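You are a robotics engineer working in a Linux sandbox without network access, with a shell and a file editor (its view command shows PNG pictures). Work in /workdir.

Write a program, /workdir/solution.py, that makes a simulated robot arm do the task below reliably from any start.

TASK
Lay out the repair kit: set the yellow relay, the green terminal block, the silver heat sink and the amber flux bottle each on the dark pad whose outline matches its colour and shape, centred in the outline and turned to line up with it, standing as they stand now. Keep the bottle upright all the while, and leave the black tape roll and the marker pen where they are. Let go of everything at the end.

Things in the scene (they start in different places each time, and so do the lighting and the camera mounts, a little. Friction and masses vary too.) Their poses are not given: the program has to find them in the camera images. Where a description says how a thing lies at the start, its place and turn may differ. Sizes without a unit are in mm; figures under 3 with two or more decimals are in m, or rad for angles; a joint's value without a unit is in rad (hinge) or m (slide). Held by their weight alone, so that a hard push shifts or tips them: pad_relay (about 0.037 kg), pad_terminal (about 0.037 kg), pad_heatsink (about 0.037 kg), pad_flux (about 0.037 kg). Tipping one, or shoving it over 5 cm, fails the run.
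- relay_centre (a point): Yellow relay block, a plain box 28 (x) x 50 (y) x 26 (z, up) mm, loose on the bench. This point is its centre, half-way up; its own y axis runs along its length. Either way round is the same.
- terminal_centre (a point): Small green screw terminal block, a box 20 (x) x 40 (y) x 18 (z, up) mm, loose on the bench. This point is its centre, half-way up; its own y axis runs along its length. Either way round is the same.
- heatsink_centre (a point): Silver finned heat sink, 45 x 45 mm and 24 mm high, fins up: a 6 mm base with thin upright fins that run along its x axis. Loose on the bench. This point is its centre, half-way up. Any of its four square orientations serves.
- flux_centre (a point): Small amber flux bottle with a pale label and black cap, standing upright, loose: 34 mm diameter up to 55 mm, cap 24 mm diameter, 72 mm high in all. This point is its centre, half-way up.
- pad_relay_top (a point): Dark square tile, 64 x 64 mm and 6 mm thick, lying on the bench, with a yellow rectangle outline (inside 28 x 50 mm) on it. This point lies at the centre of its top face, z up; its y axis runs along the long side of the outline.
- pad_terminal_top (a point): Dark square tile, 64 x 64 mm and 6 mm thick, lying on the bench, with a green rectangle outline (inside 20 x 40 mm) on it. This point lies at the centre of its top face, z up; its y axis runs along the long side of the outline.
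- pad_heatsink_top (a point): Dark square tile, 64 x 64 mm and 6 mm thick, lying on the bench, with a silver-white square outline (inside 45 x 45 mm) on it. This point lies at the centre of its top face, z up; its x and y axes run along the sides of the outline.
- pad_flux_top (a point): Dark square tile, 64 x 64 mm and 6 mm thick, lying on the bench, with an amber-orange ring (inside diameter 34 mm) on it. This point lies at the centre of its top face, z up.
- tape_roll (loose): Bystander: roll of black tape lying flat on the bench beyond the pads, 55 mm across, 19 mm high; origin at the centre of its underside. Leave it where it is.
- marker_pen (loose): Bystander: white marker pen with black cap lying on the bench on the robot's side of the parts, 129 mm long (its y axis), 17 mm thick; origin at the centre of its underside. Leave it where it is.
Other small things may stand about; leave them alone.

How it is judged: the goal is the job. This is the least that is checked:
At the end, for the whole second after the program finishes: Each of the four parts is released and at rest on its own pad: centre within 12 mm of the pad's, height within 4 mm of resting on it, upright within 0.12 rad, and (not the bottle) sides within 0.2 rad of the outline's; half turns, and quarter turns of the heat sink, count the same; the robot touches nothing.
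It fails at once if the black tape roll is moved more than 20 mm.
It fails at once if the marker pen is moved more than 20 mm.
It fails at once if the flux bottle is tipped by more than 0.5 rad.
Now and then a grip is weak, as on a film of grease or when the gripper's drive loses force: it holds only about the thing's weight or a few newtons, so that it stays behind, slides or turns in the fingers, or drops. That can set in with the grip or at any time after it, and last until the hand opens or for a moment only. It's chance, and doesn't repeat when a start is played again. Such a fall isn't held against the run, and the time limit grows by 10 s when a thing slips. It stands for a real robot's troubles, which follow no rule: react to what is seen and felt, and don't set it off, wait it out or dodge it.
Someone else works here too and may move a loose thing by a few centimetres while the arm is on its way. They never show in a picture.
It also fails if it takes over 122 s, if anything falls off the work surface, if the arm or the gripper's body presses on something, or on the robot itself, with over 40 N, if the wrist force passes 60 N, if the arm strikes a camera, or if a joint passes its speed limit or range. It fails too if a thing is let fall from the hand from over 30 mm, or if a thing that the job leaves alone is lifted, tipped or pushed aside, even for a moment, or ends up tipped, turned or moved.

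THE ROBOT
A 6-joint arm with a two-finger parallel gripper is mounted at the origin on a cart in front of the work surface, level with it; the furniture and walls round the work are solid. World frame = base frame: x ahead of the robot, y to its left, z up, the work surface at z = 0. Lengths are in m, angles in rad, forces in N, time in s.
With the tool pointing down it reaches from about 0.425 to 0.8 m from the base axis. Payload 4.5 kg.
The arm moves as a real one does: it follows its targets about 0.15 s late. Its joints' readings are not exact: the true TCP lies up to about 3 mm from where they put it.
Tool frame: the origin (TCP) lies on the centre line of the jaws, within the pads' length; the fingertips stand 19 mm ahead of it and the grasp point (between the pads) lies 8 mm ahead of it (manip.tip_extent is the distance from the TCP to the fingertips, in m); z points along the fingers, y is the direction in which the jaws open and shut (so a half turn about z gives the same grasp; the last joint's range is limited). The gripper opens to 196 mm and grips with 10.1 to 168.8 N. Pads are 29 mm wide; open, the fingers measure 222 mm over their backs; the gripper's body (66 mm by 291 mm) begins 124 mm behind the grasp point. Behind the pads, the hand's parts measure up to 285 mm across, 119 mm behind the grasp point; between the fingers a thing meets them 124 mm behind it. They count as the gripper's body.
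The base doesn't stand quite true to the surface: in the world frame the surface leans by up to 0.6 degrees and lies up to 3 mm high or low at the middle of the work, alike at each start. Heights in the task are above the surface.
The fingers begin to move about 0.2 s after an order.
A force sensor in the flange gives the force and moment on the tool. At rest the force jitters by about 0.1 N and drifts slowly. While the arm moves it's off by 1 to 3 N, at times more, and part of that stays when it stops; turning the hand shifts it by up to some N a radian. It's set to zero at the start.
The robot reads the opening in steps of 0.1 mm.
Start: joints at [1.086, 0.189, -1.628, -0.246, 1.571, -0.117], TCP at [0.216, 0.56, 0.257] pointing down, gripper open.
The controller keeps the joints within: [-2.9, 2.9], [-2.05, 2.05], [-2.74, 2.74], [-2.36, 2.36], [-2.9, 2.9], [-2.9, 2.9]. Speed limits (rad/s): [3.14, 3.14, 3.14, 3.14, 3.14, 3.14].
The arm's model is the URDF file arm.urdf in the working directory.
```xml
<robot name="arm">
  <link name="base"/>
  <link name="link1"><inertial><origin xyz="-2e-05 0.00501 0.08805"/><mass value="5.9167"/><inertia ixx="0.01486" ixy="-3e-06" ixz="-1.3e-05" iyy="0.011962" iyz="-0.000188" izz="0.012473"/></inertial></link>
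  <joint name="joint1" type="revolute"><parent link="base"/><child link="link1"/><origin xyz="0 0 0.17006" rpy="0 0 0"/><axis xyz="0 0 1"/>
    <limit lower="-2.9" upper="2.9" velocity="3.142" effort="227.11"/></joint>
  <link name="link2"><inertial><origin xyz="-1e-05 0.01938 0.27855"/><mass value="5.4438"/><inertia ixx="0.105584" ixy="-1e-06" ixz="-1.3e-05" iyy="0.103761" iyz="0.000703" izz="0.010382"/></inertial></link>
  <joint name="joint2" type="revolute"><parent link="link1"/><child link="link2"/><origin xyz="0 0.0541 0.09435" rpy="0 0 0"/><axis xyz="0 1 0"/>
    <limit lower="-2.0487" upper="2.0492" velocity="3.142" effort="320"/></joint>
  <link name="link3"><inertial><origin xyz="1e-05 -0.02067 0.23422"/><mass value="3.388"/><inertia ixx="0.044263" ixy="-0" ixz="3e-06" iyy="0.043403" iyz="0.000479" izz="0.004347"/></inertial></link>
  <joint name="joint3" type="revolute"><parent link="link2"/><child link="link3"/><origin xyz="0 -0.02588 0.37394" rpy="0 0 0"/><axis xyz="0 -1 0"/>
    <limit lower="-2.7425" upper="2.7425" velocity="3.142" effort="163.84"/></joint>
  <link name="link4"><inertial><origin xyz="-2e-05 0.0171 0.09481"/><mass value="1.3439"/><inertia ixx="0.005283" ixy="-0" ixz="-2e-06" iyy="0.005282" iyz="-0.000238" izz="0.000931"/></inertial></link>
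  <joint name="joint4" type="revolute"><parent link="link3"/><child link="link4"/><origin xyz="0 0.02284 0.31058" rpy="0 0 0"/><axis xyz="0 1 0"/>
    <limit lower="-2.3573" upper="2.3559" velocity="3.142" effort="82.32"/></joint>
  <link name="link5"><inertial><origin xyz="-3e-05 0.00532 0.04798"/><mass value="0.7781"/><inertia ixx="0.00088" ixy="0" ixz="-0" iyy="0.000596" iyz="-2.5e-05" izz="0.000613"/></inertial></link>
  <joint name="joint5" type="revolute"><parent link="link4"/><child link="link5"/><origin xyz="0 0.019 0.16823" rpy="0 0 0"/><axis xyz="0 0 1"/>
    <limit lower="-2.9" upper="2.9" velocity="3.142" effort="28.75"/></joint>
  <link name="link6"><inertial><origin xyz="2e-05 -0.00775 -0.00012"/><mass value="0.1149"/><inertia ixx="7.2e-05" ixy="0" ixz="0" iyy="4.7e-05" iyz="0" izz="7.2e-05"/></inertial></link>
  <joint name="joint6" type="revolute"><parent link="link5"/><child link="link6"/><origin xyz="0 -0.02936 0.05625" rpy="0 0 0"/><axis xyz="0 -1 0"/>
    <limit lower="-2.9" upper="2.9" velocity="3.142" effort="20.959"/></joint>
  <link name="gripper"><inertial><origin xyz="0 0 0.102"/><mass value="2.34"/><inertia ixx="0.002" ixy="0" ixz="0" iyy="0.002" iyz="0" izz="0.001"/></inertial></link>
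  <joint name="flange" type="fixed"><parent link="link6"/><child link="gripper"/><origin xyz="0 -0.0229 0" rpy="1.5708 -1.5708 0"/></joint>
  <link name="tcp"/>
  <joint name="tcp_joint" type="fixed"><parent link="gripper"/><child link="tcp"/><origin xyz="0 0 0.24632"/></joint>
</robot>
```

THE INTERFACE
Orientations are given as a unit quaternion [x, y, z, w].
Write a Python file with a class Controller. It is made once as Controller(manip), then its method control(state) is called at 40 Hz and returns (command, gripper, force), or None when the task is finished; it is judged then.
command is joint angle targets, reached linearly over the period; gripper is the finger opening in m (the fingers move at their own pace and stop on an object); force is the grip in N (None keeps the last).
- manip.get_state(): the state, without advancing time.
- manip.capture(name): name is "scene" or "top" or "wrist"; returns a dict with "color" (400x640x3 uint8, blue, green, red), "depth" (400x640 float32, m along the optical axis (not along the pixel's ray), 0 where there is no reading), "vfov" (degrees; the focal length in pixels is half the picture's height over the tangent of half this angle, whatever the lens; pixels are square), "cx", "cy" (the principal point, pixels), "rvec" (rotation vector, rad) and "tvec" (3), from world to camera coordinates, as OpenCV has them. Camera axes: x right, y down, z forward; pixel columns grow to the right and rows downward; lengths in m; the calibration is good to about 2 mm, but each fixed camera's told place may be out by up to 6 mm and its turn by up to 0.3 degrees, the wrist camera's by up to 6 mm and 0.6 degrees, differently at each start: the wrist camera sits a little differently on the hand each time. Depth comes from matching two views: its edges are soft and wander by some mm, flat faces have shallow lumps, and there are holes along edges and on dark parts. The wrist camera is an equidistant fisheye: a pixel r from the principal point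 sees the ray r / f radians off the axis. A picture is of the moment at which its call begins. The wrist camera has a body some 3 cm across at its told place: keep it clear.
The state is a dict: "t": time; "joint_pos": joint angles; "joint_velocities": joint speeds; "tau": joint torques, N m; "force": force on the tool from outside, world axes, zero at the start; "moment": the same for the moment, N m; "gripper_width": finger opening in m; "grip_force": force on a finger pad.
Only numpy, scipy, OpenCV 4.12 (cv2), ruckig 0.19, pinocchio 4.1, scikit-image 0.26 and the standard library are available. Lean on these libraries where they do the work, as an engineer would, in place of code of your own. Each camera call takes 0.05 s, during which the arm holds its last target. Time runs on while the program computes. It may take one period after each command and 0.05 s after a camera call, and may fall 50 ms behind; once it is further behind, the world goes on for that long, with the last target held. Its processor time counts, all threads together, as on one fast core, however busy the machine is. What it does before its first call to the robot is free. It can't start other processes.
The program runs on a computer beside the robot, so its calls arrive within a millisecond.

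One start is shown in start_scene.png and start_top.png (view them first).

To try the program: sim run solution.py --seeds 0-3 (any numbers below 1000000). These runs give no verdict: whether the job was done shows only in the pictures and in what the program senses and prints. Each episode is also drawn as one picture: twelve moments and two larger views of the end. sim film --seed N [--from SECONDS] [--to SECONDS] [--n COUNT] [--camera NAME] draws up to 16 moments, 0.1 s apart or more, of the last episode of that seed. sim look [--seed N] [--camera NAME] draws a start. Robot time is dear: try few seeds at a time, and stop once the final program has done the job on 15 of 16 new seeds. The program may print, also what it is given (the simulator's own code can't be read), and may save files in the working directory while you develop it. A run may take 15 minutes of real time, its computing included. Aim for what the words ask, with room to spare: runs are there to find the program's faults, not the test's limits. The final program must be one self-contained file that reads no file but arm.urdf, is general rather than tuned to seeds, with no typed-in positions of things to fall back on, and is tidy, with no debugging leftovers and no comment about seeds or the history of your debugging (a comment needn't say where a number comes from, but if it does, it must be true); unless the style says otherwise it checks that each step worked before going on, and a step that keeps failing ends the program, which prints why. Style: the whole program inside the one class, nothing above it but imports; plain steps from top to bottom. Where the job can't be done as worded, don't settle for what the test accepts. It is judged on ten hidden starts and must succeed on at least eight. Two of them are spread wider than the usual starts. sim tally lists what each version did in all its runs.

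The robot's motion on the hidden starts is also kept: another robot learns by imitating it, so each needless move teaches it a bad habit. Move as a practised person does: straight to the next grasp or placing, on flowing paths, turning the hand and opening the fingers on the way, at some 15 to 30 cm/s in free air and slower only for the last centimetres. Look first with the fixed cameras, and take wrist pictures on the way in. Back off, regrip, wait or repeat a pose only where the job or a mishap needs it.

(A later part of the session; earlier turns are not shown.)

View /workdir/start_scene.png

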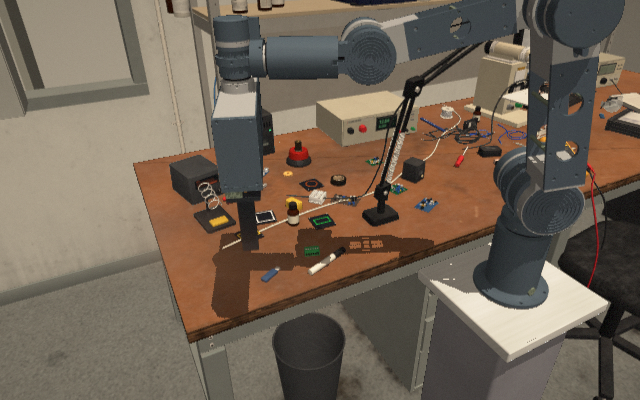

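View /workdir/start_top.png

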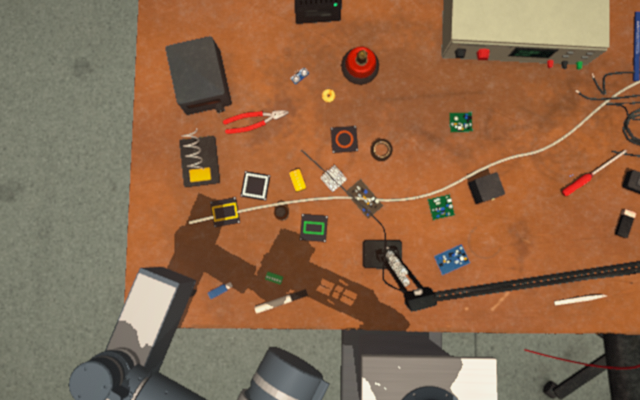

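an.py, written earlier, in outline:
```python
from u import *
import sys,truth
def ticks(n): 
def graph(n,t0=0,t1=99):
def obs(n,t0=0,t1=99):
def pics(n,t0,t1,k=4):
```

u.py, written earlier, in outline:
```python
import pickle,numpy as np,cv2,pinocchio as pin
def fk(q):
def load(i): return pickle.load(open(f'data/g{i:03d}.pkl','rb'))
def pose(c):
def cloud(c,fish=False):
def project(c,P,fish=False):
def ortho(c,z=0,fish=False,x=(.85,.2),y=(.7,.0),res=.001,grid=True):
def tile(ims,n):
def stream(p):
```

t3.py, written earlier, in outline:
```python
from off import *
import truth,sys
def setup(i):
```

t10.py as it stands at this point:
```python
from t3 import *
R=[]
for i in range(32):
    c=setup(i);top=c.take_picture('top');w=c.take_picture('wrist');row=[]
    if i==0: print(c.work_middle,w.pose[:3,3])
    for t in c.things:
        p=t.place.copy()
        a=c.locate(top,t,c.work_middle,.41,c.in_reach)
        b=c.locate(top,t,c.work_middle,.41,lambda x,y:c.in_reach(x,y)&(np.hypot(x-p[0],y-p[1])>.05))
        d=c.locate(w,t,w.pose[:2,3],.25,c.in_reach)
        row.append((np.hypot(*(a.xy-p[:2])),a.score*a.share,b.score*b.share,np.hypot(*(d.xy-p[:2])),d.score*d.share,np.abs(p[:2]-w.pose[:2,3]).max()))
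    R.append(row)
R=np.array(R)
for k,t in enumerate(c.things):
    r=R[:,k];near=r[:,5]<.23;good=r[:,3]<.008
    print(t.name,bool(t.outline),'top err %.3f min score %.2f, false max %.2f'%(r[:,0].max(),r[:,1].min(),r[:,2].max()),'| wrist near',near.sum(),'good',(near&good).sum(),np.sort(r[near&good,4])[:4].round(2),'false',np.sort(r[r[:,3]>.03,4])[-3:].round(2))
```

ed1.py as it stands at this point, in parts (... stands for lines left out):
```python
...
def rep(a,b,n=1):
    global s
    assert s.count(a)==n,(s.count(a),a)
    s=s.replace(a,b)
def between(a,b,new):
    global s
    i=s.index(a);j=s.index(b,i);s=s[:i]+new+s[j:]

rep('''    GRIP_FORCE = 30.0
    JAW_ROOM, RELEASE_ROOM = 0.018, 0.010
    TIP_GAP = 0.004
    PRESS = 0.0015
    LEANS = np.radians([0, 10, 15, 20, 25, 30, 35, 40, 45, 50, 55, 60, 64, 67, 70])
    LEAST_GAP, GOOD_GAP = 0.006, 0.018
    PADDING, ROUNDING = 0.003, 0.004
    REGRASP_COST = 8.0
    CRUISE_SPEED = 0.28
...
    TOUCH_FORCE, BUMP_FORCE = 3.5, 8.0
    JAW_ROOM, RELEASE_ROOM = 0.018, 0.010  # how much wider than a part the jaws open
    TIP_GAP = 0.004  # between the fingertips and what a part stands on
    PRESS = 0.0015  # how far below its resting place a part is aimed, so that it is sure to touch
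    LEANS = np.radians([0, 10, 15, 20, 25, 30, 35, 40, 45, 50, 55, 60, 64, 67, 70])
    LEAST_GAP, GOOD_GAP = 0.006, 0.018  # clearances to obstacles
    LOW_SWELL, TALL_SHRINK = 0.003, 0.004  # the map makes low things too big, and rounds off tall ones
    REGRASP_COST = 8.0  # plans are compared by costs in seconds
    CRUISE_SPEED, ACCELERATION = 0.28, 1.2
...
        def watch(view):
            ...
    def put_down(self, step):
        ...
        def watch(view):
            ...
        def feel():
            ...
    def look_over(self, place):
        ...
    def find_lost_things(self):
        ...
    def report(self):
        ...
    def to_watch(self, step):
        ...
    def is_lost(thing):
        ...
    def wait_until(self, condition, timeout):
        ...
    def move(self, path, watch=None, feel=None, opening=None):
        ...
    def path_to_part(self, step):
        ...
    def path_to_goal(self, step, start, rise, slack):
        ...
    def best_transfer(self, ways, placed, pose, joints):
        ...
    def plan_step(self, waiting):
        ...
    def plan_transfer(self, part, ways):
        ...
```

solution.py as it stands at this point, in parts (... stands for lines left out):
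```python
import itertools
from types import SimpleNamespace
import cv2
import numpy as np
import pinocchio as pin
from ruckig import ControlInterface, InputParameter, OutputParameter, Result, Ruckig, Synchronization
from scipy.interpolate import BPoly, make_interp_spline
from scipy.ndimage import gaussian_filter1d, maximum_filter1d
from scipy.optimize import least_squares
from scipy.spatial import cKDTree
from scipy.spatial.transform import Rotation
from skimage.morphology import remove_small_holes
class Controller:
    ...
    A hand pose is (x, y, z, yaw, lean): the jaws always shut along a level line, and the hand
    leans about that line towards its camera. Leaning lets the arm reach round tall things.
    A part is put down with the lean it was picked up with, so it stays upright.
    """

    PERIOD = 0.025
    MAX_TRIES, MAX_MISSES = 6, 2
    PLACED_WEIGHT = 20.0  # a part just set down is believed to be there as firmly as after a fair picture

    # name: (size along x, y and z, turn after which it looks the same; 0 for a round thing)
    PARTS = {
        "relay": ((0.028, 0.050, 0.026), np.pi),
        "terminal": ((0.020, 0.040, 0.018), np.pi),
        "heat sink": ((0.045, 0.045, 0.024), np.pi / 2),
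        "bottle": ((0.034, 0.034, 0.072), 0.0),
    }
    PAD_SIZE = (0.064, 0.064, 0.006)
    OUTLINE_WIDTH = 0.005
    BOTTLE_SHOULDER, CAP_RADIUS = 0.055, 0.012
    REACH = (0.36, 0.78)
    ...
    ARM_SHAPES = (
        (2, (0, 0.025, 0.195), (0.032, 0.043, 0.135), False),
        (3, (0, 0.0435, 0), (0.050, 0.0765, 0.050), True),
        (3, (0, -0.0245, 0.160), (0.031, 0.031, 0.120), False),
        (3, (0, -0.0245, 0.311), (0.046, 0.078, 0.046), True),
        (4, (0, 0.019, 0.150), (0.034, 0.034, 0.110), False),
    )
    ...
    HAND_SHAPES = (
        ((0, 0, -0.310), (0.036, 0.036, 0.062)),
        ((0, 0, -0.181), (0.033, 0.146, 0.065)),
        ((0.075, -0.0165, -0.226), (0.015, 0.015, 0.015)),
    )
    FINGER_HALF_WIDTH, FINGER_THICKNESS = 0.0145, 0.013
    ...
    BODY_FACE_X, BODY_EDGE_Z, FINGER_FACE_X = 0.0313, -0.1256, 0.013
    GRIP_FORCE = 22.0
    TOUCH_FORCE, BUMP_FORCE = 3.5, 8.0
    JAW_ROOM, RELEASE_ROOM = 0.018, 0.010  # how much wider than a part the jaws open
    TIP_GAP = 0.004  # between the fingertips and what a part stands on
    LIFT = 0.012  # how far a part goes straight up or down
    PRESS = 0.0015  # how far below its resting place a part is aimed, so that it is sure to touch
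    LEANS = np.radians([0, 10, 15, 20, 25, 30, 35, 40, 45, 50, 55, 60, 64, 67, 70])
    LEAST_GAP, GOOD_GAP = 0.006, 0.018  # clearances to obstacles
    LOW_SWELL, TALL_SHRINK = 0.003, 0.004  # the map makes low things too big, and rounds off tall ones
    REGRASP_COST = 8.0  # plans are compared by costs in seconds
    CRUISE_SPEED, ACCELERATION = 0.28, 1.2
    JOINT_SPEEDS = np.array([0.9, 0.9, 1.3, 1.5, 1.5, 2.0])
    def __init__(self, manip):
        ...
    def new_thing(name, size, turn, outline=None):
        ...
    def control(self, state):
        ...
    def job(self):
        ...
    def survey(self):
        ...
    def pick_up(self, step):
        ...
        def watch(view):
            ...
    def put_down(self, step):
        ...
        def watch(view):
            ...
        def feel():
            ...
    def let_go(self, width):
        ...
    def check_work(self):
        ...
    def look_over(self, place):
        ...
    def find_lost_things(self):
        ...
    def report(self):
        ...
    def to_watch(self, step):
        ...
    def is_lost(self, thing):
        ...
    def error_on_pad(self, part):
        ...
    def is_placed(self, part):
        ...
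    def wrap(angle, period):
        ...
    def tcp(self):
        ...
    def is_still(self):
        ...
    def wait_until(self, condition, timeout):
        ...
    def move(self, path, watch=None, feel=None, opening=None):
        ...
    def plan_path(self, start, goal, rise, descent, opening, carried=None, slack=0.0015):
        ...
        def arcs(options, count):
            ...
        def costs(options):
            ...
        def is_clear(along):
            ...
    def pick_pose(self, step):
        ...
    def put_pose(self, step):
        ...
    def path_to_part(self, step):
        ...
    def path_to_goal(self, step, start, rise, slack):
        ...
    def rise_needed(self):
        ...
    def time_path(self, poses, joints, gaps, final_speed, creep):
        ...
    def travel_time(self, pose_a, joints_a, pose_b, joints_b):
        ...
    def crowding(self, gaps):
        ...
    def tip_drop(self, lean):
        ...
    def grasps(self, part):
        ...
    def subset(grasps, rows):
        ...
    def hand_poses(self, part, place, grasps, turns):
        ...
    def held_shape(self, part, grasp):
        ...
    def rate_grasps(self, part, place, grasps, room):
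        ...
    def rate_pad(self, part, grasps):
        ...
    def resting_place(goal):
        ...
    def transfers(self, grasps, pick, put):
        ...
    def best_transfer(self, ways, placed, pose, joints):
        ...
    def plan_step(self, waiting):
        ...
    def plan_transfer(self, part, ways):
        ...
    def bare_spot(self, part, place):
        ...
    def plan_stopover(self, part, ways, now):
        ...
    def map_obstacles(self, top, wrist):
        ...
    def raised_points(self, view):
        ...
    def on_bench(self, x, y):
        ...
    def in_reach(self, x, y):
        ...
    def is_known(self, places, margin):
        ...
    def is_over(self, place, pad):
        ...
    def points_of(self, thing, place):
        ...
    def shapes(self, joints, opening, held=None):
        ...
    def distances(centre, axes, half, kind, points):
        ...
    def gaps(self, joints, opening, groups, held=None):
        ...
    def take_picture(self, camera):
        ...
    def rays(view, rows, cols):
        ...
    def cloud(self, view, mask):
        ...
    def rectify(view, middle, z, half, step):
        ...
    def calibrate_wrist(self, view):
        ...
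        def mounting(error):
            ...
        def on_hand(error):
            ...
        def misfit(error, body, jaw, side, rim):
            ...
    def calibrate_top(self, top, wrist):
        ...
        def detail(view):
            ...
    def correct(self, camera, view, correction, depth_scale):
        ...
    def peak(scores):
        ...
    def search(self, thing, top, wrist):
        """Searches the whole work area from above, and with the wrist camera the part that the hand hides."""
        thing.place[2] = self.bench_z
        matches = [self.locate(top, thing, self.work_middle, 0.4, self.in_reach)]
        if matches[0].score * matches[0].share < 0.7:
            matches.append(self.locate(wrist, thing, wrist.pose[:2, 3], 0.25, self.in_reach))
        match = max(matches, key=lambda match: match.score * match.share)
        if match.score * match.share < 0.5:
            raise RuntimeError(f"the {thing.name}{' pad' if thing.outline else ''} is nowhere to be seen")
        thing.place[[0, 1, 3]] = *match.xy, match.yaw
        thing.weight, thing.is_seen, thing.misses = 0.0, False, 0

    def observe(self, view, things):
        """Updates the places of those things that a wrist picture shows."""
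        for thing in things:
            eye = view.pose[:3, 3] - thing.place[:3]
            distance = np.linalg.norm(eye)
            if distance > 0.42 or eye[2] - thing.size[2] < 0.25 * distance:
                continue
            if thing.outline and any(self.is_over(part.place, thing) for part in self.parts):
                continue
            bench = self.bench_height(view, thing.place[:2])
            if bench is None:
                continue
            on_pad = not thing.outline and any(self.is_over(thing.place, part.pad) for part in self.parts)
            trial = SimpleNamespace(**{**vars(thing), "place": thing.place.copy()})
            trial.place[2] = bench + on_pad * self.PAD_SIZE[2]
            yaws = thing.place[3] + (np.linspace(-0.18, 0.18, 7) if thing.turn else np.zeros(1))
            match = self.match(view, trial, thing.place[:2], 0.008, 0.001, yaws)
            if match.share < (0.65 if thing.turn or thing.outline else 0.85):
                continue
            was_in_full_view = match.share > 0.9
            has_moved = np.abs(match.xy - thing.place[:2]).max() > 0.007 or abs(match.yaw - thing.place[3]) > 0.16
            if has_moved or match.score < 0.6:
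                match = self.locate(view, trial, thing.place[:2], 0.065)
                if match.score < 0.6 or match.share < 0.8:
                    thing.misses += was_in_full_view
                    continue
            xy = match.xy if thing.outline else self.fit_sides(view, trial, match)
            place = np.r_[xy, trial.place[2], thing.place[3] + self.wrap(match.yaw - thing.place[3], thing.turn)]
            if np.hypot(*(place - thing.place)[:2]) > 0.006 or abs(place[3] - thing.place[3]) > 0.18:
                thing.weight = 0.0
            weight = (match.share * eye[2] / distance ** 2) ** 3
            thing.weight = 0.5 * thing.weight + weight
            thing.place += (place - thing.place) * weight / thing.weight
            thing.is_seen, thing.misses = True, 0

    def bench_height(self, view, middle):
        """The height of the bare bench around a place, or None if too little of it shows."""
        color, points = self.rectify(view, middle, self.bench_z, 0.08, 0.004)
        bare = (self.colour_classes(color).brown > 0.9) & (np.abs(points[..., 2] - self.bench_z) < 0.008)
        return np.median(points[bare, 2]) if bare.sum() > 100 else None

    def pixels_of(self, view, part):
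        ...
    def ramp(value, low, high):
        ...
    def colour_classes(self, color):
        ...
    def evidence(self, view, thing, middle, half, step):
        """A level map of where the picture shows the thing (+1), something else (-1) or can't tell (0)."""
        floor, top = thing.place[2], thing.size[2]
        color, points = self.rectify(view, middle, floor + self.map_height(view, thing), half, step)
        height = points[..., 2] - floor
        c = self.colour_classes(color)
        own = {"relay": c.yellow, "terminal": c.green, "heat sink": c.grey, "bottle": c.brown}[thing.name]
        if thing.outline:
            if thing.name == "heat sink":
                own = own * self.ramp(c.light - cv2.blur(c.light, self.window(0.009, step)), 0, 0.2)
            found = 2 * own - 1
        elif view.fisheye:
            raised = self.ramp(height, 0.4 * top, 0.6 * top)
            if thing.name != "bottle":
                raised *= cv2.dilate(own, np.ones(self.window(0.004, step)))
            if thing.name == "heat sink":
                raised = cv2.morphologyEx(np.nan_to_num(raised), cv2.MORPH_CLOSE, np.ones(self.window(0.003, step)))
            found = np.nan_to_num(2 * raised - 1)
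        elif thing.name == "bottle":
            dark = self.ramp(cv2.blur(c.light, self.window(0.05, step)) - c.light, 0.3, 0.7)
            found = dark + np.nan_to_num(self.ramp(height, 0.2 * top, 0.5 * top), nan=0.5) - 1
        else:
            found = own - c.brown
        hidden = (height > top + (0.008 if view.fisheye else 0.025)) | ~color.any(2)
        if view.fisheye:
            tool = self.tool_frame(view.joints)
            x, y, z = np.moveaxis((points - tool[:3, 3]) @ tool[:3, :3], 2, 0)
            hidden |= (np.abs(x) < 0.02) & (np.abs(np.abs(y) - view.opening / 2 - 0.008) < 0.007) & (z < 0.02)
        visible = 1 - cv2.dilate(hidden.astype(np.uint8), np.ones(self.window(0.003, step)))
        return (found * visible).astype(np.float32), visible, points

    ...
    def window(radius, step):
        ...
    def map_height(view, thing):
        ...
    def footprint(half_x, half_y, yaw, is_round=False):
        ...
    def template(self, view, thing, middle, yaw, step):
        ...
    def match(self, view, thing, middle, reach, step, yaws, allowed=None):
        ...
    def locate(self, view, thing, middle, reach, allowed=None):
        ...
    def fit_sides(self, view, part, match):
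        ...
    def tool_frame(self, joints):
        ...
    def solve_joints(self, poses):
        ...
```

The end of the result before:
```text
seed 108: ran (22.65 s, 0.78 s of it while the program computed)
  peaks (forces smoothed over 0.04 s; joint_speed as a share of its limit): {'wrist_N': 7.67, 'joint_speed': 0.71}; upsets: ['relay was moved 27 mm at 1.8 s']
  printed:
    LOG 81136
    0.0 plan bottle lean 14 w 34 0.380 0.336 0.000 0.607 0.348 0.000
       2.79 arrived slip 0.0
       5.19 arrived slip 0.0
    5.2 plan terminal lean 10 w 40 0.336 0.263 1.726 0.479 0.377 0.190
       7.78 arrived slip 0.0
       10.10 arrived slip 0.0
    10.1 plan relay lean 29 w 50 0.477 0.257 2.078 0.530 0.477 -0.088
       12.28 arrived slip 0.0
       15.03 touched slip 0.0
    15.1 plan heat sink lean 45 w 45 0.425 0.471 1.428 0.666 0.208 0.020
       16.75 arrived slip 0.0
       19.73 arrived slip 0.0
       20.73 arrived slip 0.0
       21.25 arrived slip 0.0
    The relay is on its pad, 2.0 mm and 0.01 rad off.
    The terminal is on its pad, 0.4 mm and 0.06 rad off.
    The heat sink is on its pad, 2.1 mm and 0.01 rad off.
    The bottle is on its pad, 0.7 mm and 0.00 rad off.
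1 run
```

```bash
cd /workdir && export OMP_NUM_THREADS=1 OPENBLAS_NUM_THREADS=1 && python3 -c "
from an import *
a=replay(81136,'heat sink',15,23);graph(81136,2,22);b=cv2.imread('m.png');cv2.imwrite('m.png',np.vstack([b,np.pad(a,((0,0),(0,1900-a.shape[1]),(0,0)))]))"
```

View /workdir/m.png

```text
15.75 False 0 [0.4248 0.4707 0.0008 1.4279] d 0.36 el 0.60 [-1.9 1.2 0.03 sc 0.80 sh 0.25] [68.2 56.5 -1.56 sc 0.40 sh 0.49]
16.07 False 0 [0.4248 0.4707 0.0008 1.4279] d 0.34 el 0.65 [-0.8 1.0 0.00 sc 0.74 sh 1.00] [-0.3 0.8 -0.01 sc 0.73 sh 1.00]
16.40 False 0 [0.4248 0.4707 0.0008 1.4279] d 0.28 el 0.59 [-0.2 0.4 0.02 sc 0.64 sh 1.00] [-0.4 0.5 -1.54 sc 0.64 sh 1.00]
20.73 False 0 [0.6657 0.2078 0.0081 3.1648] d 0.30 el 0.65 [0.5 1.5 0.02 sc 0.48 sh 1.00] [0.5 2.2 -3.09 sc 0.49 sh 1.00]
21.25 True 0 [0.6657 0.2078 0.0081 3.1648] d 0.30 el 0.68 [0.4 1.5 0.02 sc 0.56 sh 1.00] [-0.1 1.7 -3.10 sc 0.56 sh 1.00]
```

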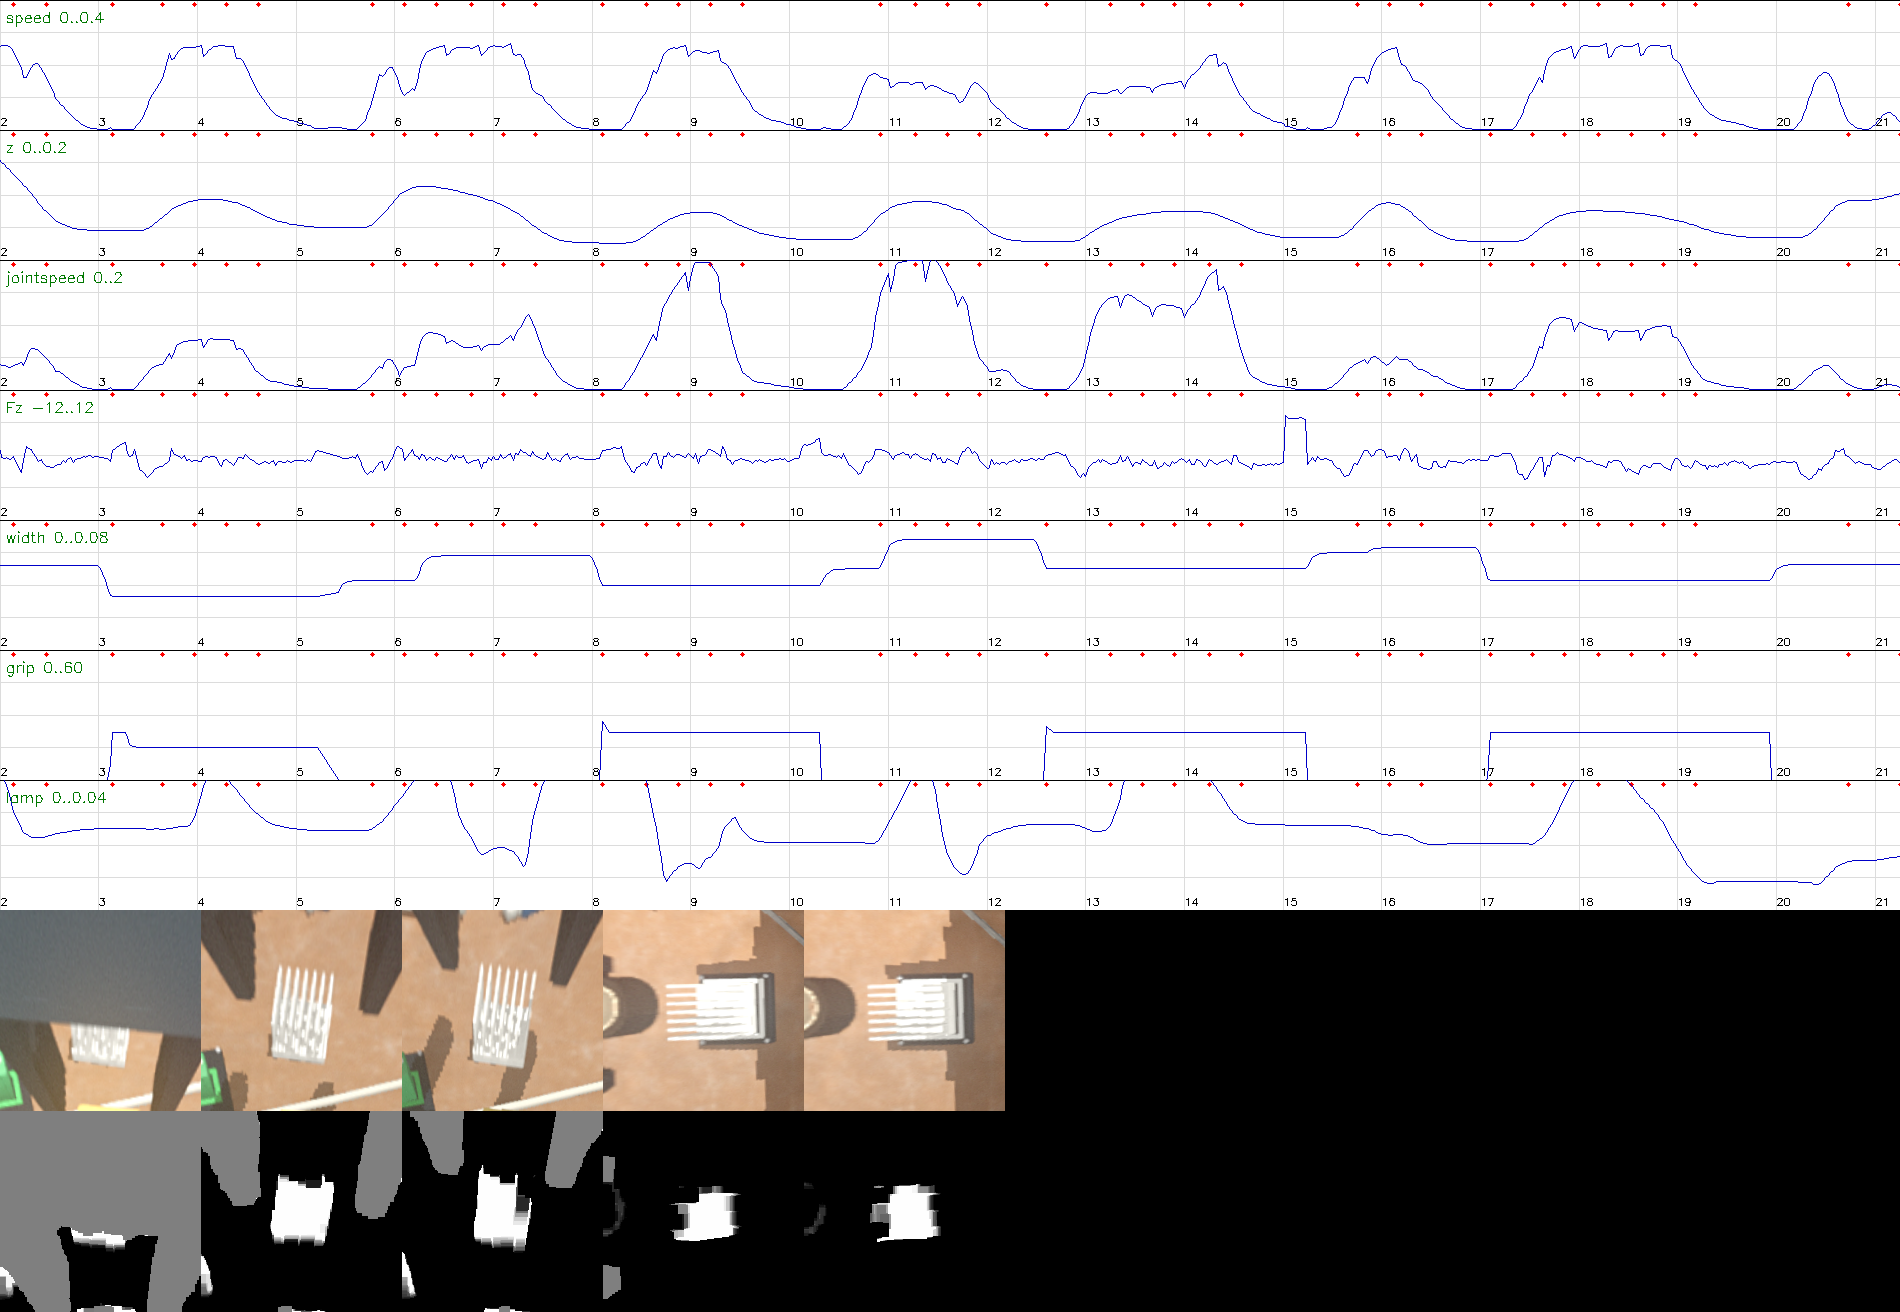

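```bash
cd /workdir && export OMP_NUM_THREADS=1 OPENBLAS_NUM_THREADS=1 && cat > t11.py <<'E'
from u import *
import solution,off,sys
from types import SimpleNamespace as NS
c=solution.Controller(off.M(None))
for x in stream(f'runs/{sys.argv[1]}.pkl'):
    if x[0]=='pic':v=NS(**x[3])
    if x[0]=='all':c.bench_z=x[2]
    if x[0]=='obs':
        for a,b,p,q,e,m in x[2]:
            eye=v.pose[:3,3]-p[:3];d=np.linalg.norm(eye)
            if d>.42 or (len(sys.argv)>2 and a!=sys.argv[2]):continue
            color,pts=c.rectify(v,p[:2],c.bench_z,.08,.004);k=c.colour_classes(color);flat=np.abs(pts[...,2]-c.bench_z)<.008
            hsv=cv2.cvtColor(color.astype('f4'),cv2.COLOR_BGR2HSV)[flat]
            if flat.sum()>100: print('%.2f'%x[1],a,b,e,m,'flat',flat.sum(),'bare',(flat&(k.brown>.9)).sum(),'>.5',(flat&(k.brown>.5)).sum(),np.median(hsv,0).round(2),'z %.4f'%np.median(pts[flat,2]),c.bench_height(v,p[:2]))
E
python3 t11.py 81136 "heat sink"
```

```text
1.82 heat sink False True 0 flat 1568 bare 139 >.5 1315 [ 27.89   0.38 203.  ] z 0.0015 0.0012146533
2.14 heat sink False False 0 flat 1483 bare 100 >.5 1231 [ 28.05   0.37 208.  ] z 0.0013 None
2.47 heat sink False False 0 flat 1270 bare 87 >.5 1037 [ 28.38   0.37 210.5 ] z 0.0013 None
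3.64 heat sink False False 0 flat 1319 bare 80 >.5 1058 [ 28.29   0.36 211.  ] z 0.0011 None
3.97 heat sink False False 0 flat 1466 bare 55 >.5 1198 [ 28.29   0.36 214.  ] z 0.0006 None
4.29 heat sink False False 0 flat 1383 bare 71 >.5 1110 [ 28.15   0.36 215.  ] z -0.0001 None
4.62 heat sink False False 0 flat 1154 bare 95 >.5 880 [ 28.28   0.37 216.  ] z -0.0006 None
5.78 heat sink False True 0 flat 1074 bare 109 >.5 809 [ 28.46   0.37 217.  ] z -0.0006 -0.00104779
6.10 heat sink False True 0 flat 1129 bare 120 >.5 865 [ 28.19   0.37 214.  ] z -0.0006 -0.00100784
6.42 heat sink False False 0 flat 1076 bare 43 >.5 818 [ 28.37   0.36 217.  ] z 0.0003 None
6.78 heat sink False True 0 flat 1077 bare 317 >.5 845 [ 27.95   0.38 190.  ] z 0.0012 0.0006836355
7.10 heat sink False False 0 flat 922 bare 81 >.5 702 [ 28.05   0.37 205.  ] z 0.0021 None
7.42 heat sink False False 0 flat 809 bare 188 >.5 650 [ 28.1    0.38 207.  ] z 0.0026 0.0025215
8.55 heat sink False False 0 flat 775 bare 136 >.5 620 [ 28.12   0.38 206.  ] z 0.0025 0.0023632497
8.88 heat sink False True 0 flat 1077 bare 301 >.5 881 [ 27.8    0.39 203.  ] z 0.0015 0.0013590157
9.20 heat sink False False 0 flat 1599 bare 56 >.5 1267 [ 28.05   0.36 211.  ] z 0.0003 None
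9.53 heat sink True True 0 flat 1544 bare 159 >.5 1194 [ 27.07   0.36 214.  ] z 0.0025 0.001821965
9.53 heat sink False False 0 flat 991 bare 40 >.5 707 [ 28.36   0.36 215.  ] z -0.0000 None
10.93 heat sink False False 0 flat 1174 bare 12 >.5 860 [ 28.5    0.36 216.  ] z -0.0002 None
11.28 heat sink False False 0 flat 1547 bare 54 >.5 1258 [ 28.15   0.37 216.  ] z -0.0002 None
11.60 heat sink False False 0 flat 556 bare 180 >.5 458 [ 28.24   0.39 209.  ] z 0.0009 0.00065535307
11.93 heat sink False False 0 flat 384 bare 15 >.5 267 [ 28.94   0.36 226.  ] z 0.0021 None
13.25 heat sink False False 0 flat 448 bare 19 >.5 338 [ 28.6    0.36 227.  ] z 0.0015 None
13.57 heat sink False False 0 flat 864 bare 29 >.5 669 [ 28.1    0.35 224.  ] z 0.0003 None
13.90 heat sink False False 0 flat 1510 bare 29 >.5 1217 [ 27.95   0.36 220.  ] z -0.0005 None
14.25 heat sink False False 0 flat 1127 bare 11 >.5 843 [ 28.1    0.35 226.  ] z -0.0005 None
14.57 heat sink False False 0 flat 279 bare 3 >.5 140 [ 30.     0.33 228.  ] z 0.0022 None
15.75 heat sink True True 0 flat 1259 bare 126 >.5 891 [ 26.77   0.36 215.  ] z 0.0031 0.002258271
15.75 heat sink False False 0 flat 413 bare 5 >.5 251 [ 30.36   0.36 227.  ] z 0.0015 None
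16.07 heat sink True False 0 flat 697 bare 326 >.5 541 [ 26.67   0.4  201.  ] z 0.0031 0.0026732534
16.07 heat sink False False 0 flat 1270 bare 56 >.5 959 [ 28.5    0.37 209.  ] z 0.0010 None
16.40 heat sink False False 0 flat 1408 bare 40 >.5 1065 [ 28.15   0.36 208.  ] z 0.0011 None
17.85 heat sink True False 0 flat 499 bare 77 >.5 444 [ 27.14   0.38 213.  ] z 0.0027 None
18.20 heat sink True False 0 flat 1502 bare 73 >.5 1150 [ 27.2    0.36 212.  ] z 0.0027 None
18.52 heat sink True False 0 flat 1517 bare 35 >.5 1119 [ 27.21   0.35 218.  ] z 0.0019 None
18.85 heat sink True False 0 flat 1314 bare 49 >.5 743 [ 26.77   0.33 178.  ] z 0.0013 None
19.18 heat sink True False 0 flat 1246 bare 21 >.5 707 [ 26.76   0.33 181.5 ] z 0.0004 None
20.73 heat sink True False 0 flat 1478 bare 93 >.5 1040 [ 26.9    0.34 205.  ] z 0.0002 None
20.73 heat sink False False 0 flat 1478 bare 93 >.5 1040 [ 26.9    0.34 205.  ] z 0.0002 None
21.25 heat sink True False 0 flat 1474 bare 117 >.5 1087 [ 26.76   0.35 162.  ] z 0.0002 6.780028e-05
21.25 heat sink False True 0 flat 1474 bare 117 >.5 1087 [ 26.76   0.35 162.  ] z 0.0002 6.780028e-05
```

```bash
cd /workdir && export OMP_NUM_THREADS=1 OPENBLAS_NUM_THREADS=1 && cat > t12.py <<'E'
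from t3 import *
from types import SimpleNamespace as NS
def st(c,v):
    color,pts=c.rectify(v,np.array([.53,.28]),0.,.36,.004);flat=np.abs(pts[...,2])<.012
    h,s,val=cv2.cvtColor(color.astype('f4'),cv2.COLOR_BGR2HSV)[flat].T;s2=s*1.1*val/(val+20)
    return np.r_[np.percentile(h,[50,90]),np.percentile(s2,[10,50]),np.median(val)]
R=[]
for i in range(32):
    c=solution.Controller(M(load(i)));R.append(np.r_[st(c,c.take_picture('top')),st(c,c.take_picture('wrist'))])
np.set_printoptions(precision=2,suppress=True,linewidth=200)
R=np.array(R);print(R[np.argsort(R[:,8])])
P=[NS(**x[3]) for x in stream('runs/81136.pkl') if x[0]=='pic']
print(st(c,P[0]),st(c,P[1]))
E
python3 t12.py
```

```text
[[ 23.89  25.05   0.47   0.59 165.    27.59  28.99   0.32   0.39 209.  ]
 [ 23.43  24.86   0.42   0.56 163.    27.43  53.79   0.16   0.39 199.  ]
 [ 23.2   24.36   0.4    0.56 146.    27.75  60.     0.12   0.39 194.  ]
 [ 23.62  26.46   0.28   0.56 161.    27.27  45.     0.17   0.39 203.  ]
 [ 23.3   24.42   0.48   0.6  160.    27.59  67.14   0.16   0.39 216.  ]
 [ 24.23  25.26   0.43   0.57 160.    27.2   28.57   0.34   0.4  196.  ]
 [ 23.62  48.35   0.27   0.63 173.    28.24  71.22   0.15   0.4  230.  ]
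 [ 24.13  25.36   0.48   0.6  152.    26.75  28.35   0.32   0.4  206.  ]
 [ 23.45  24.44   0.45   0.58 158.    27.27  28.46   0.33   0.4  210.  ]
 [ 23.43  24.49   0.46   0.59 158.    27.21  40.     0.24   0.4  206.  ]
 [ 23.17  24.24   0.45   0.57 162.    27.57  33.11   0.24   0.4  197.  ]
 [ 24.12  25.71   0.43   0.61 176.    27.07  28.57   0.17   0.4  207.  ]
 [ 23.86  24.71   0.5    0.57 143.    26.82  29.21   0.29   0.41 180.  ]
 [ 23.9   24.64   0.53   0.61 175.    27.2   28.8    0.3    0.41 205.  ]
 [ 24.31  25.4    0.49   0.61 171.    26.92  28.1    0.35   0.41 197.  ]
 [ 23.88  24.78   0.5    0.58 164.    26.57  38.57   0.21   0.41 167.  ]
 [ 23.27  24.19   0.52   0.6  176.    25.95  27.34   0.25   0.41 185.  ]
 [ 23.89  25.05   0.46   0.61 166.    26.92  28.19   0.34   0.41 194.  ]
 [ 23.23  24.26   0.48   0.58 150.    27.35  28.67   0.35   0.42 190.  ]
 [ 23.84  24.91   0.5    0.59 148.    26.67  33.67   0.28   0.42 193.  ]
 [ 23.11  23.91   0.55   0.63 182.    27.14  58.34   0.21   0.42 201.  ]
 [ 24.62  25.79   0.46   0.61 168.    27.41  30.     0.34   0.42 201.  ]
 [ 24.29  33.33   0.38   0.62 161.    26.25  27.41   0.34   0.43 193.  ]
 [ 23.88  26.67   0.39   0.6  159.    26.67  29.09   0.35   0.43 184.  ]
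 [ 23.45  24.44   0.5    0.59 156.    25.5   27.8    0.26   0.43 176.  ]
 [ 23.48  24.47   0.44   0.59 165.    26.75  30.     0.27   0.43 183.  ]
 [ 23.89  24.91   0.51   0.6  167.    26.4   28.63   0.35   0.43 174.  ]
 [ 23.64  24.3    0.59   0.66 182.    26.74  27.88   0.38   0.43 216.  ]
 [ 23.18  24.1    0.49   0.6  173.    26.82  36.     0.17   0.43 183.  ]
 [ 23.51  24.55   0.44   0.63 150.    27.21  28.48   0.37   0.44 199.  ]
 [ 23.67  31.92   0.34   0.61 165.    26.2   27.8    0.37   0.44 176.  ]
 [ 23.64  24.91   0.46   0.61 142.    26.05  27.59   0.38   0.45 176.  ]]
[ 24.74  25.62   0.5    0.58 147.  ] [ 27.07  28.54   0.21   0.41 188.  ]
```

```bash
cd /workdir && export OMP_NUM_THREADS=1 OPENBLAS_NUM_THREADS=1 && cp solution.py sol_v2.py && cat > ed5.py <<'E'
exec(open('ed1.py').read().split("rep('''    GRIP_FORCE")[0])
rep("(self.colour_classes(color).brown > 0.9) & (np.abs(points","(self.colour_classes(color).brown > 0.3) & (np.abs(points")
rep("match.score < 0.6","match.score < self.LEAST_SCORE",2)
rep("match.score * match.share < 0.5:","match.score * match.share < self.LEAST_SCORE:")
rep("    PLACED_WEIGHT =","    LEAST_SCORE = 0.5  # how well a picture must match a thing, from 0 to 1\n    PLACED_WEIGHT =")
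rep('''        else:
            found = own - c.brown
''','''        else:
            dark = self.ramp(np.median(c.light) - cv2.blur(c.light, self.window(0.003, step)), 0.7, 1.0) * c.grey
            found = own * (1 - dark) - np.maximum(c.brown, dark)
''')
open('solution.py','w').write(s)
E
python3 ed5.py && python3 t10.py && python3 - <<'E'
from u import *
import solution,off
from types import SimpleNamespace as NS
c=solution.Controller(off.M(None));L=stream('runs/81136.pkl')
v=[NS(**x[3]) for x in L if x[0]=='pic'][-1];A=[x for x in L if x[0]=='all'][-1]
for t,d in zip(c.parts,A[3][4:]):
    m=c.locate(v,t,np.array([.53,.28]),.4,c.in_reach);print(t.name,(m.xy-d['place'][:2]).round(4),round(m.score,2),round(m.share,2))
cv2.imwrite('m.png',v.color)
E
sim film --seed 110 --from 21 --to 31 --n 16 --camera wrist
```

```text
[0.5316 0.2775] [0.226  0.6389 0.4827]
relay True top err 0.000 min score 0.72, false max 0.26 | wrist near 1 good 1 [0.86] false [0.18 0.24 0.27]
terminal True top err 0.000 min score 0.77, false max 0.55 | wrist near 3 good 3 [0.88 0.89 0.89] false [0.27 0.3  0.3 ]
heat sink True top err 0.000 min score 0.74, false max 0.35 | wrist near 2 good 2 [0.77 0.84] false [0.38 0.4  0.45]
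bottle True top err 0.000 min score 0.66, false max 0.32 | wrist near 2 good 2 [0.6  0.85] false [0.25 0.25 0.26]
relay False top err 0.000 min score 0.82, false max 0.48 | wrist near 1 good 1 [0.83] false [0.26 0.27 0.27]
terminal False top err 0.000 min score 0.82, false max 0.58 | wrist near 6 good 6 [0.65 0.65 0.76 0.8 ] false [0.29 0.33 0.34]
heat sink False top err 0.000 min score 0.77, false max 0.62 | wrist near 5 good 4 [0.3  0.41 0.6  0.69] false [0.32 0.33 0.35]
bottle False top err 0.000 min score 0.65, false max 0.35 | wrist near 5 good 3 [0.25 0.64 0.68] false [0.22 0.22 0.23]
relay [-0.006   0.0119] 0.52 1.0
terminal [ 0.2524 -0.4464] 0.59 1.0
heat sink [ 0.0521 -0.2803] 0.51 1.0
bottle [-0.0724 -0.4688] 0.28 1.0
picture: /workdir/pics/part_3_110.png
```

View /workdir/pics/part_3_110.png

```bash
cd /workdir && export OMP_NUM_THREADS=1 OPENBLAS_NUM_THREADS=1; rm -f runs/*; python3 mkdev.py; cat dev.py > dev_home.py; cat >> dev_home.py <<'E'
    def job(s):
        yield from super().job()
        path=s.plan_path(s.pose,s.home,s.rise_needed(),0.,s.opening)
        yield from s.move(path)
        yield from s.wait_until(s.is_still,1.)
E
sim run dev_home.py --seeds 108,106 2>&1 | grep -v drawn; cat > t13.py <<'E'
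from u import *
import solution,off,glob
from types import SimpleNamespace as NS
c=solution.Controller(off.M(None));ims=[]
for f in glob.glob('runs/*.pkl'):
    L=stream(f);v=[NS(**x[3]) for x in L if x[0]=='pic'][-1];A=[x for x in L if x[0]=='all'][-1];r=[]
    for t,d in zip(c.parts,A[3][4:]):
        t.place[2]=A[2]
        m=c.locate(v,t,np.array([.53,.28]),.4,c.in_reach);k=c.locate(v,t,d['place'][:2],.02);print(t.name,(m.xy-d['place'][:2]).round(4),round(m.score,2),round(m.share,2),'| near',(k.xy-d['place'][:2]).round(4),round(c.wrap(k.yaw-d['place'][3],t.turn),2),round(k.score,2))
        r.append(np.vstack([c.rectify(v,d['place'][:2],.012,.06,.0006)[0],cv2.cvtColor(((c.evidence(v,t,d['place'][:2],.06,.0006)[0]+1)*127).astype('u1'),cv2.COLOR_GRAY2BGR)]))
    ims.append(np.hstack(r))
cv2.imwrite('m.png',np.hstack(ims))
E
python3 t13.py
```

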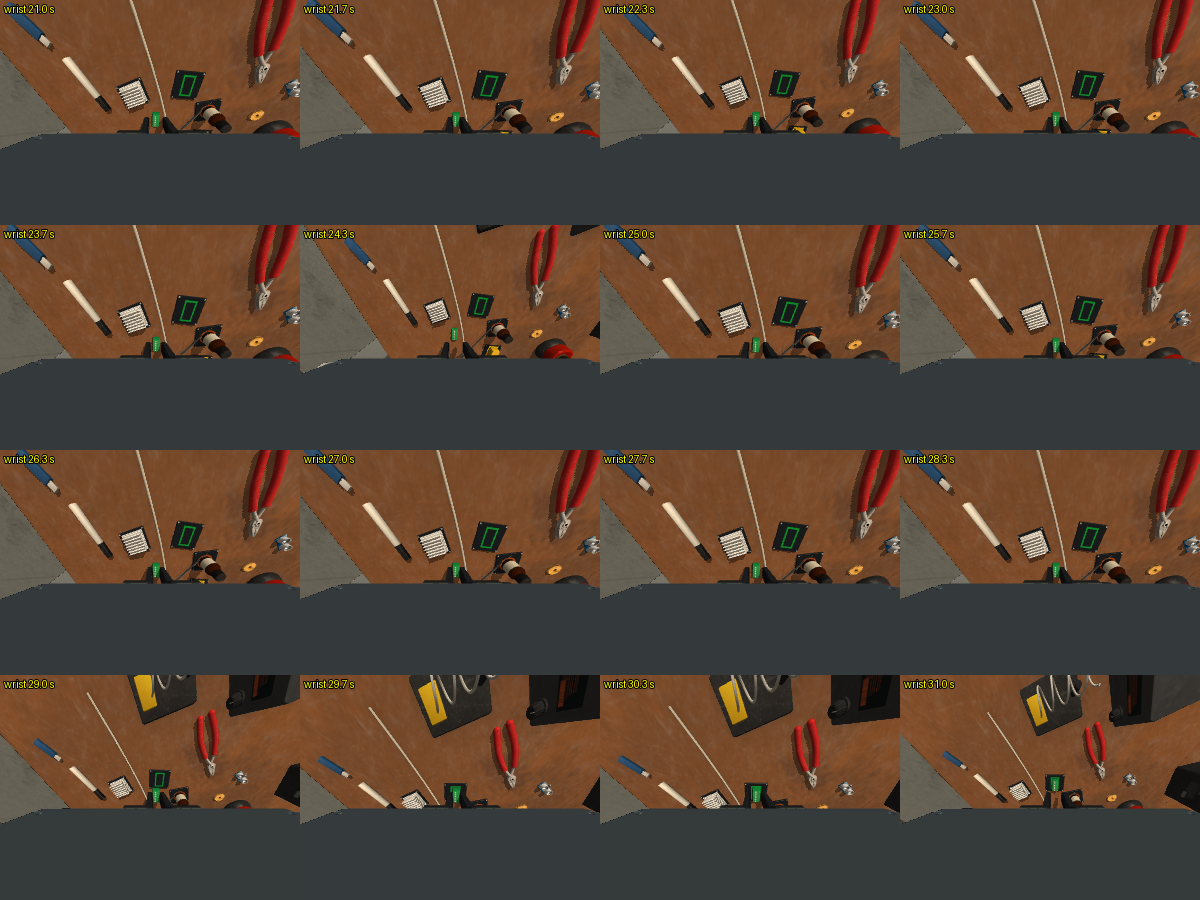

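```text
seed 108: ran (25.07 s, 0.79 s of it while the program computed)
  peaks (forces smoothed over 0.04 s; joint_speed as a share of its limit): {'wrist_N': 9.12, 'joint_speed': 0.71}; upsets: ['relay was moved 27 mm at 1.8 s']
  printed:
    LOG 81136
    0.0 plan bottle lean 14 w 34 0.380 0.336 0.000 0.607 0.348 0.000
       2.82 arrived slip 0.0
       5.22 arrived slip 0.0
    5.2 plan terminal lean 10 w 40 0.336 0.263 1.714 0.479 0.377 0.190
       7.82 arrived slip 0.0
       10.14 arrived slip 0.0
    10.2 plan relay lean 29 w 50 0.478 0.257 2.086 0.531 0.477 -0.089
       12.32 arrived slip 0.0
       15.07 touched slip 0.0
    15.1 plan heat sink lean 45 w 45 0.423 0.471 1.434 0.666 0.208 0.019
       16.79 arrived slip 0.0
       19.79 arrived slip 0.0
       20.79 arrived slip 0.0
    The relay is on its pad, 1.8 mm and 0.01 rad off.
    The terminal is on its pad, 0.4 mm and 0.02 rad off.
    The heat sink is on its pad, 0.8 mm and 0.01 rad off.
    The bottle is on its pad, 0.6 mm and 0.00 rad off.
       23.67 arrived slip 0.0
seed 106: ran (27.12 s, 0.89 s of it while the program computed)
  peaks (forces smoothed over 0.04 s; joint_speed as a share of its limit): {'wrist_N': 17.82, 'joint_speed': 0.59}
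  printed:
    LOG 57644
    0.0 plan heat sink lean 29 w 45 0.360 0.432 0.741 0.528 0.255 1.361
       2.53 arrived slip 0.0
       4.91 touched slip 0.0
    4.9 plan relay lean 45 w 28 0.403 0.323 1.559 0.565 0.341 -0.029
       6.82 arrived slip 0.0
       9.09 touched slip 0.0
    9.1 plan bottle lean 14 w 34 0.453 0.529 0.000 0.511 0.415 0.000
       11.40 arrived slip 0.0
       13.32 touched slip 0.0
    13.3 plan terminal STOPOVER lean 55 w 20 0.358 0.255 0.854 0.358 0.255 3.478
       15.89 arrived slip 0.0
       17.64 touched slip 0.0
    17.7 plan terminal lean 45 w 20 0.358 0.255 0.337 0.685 0.214 2.978
       18.99 arrived slip 0.0
       21.77 touched slip 0.0
       22.74 arrived slip 0.0
    The relay is on its pad, 1.1 mm and 0.03 rad off.
    The terminal is on its pad, 0.1 mm and 0.01 rad off.
    The heat sink is on its pad, 1.3 mm and 0.08 rad off.
    The bottle is on its pad, 1.2 mm and 0.00 rad off.
       25.69 arrived slip 0.0
2 run
relay [-0.0059  0.0115] 0.52 1.0 | near [ 0.0014 -0.0196] 1.57 0.52
terminal [ 0.2513 -0.4459] 0.58 1.0 | near [-0.0082  0.0168] 1.52 0.39
heat sink [-0.0085  0.008 ] 0.5 1.0 | near [0.0043 0.0087] -0.01 0.51
bottle [0.0037 0.001 ] 0.65 1.0 | near [0.004 0.001] 0.0 0.65
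relay [-0.0113  0.0151] 0.58 1.0 | near [-0.0111  0.0153] -1.53 0.58
terminal [ 0.0378 -0.2826] 0.57 1.0 | near [-0.006   0.0201] 1.51 0.47
heat sink [ 0.1791 -0.3273] 0.51 1.0 | near [-0.0103  0.0091] 0.07 0.48
bottle [-0.0041  0.0027] 0.46 1.0 | near [-0.0037  0.0025] 0.0 0.45
```

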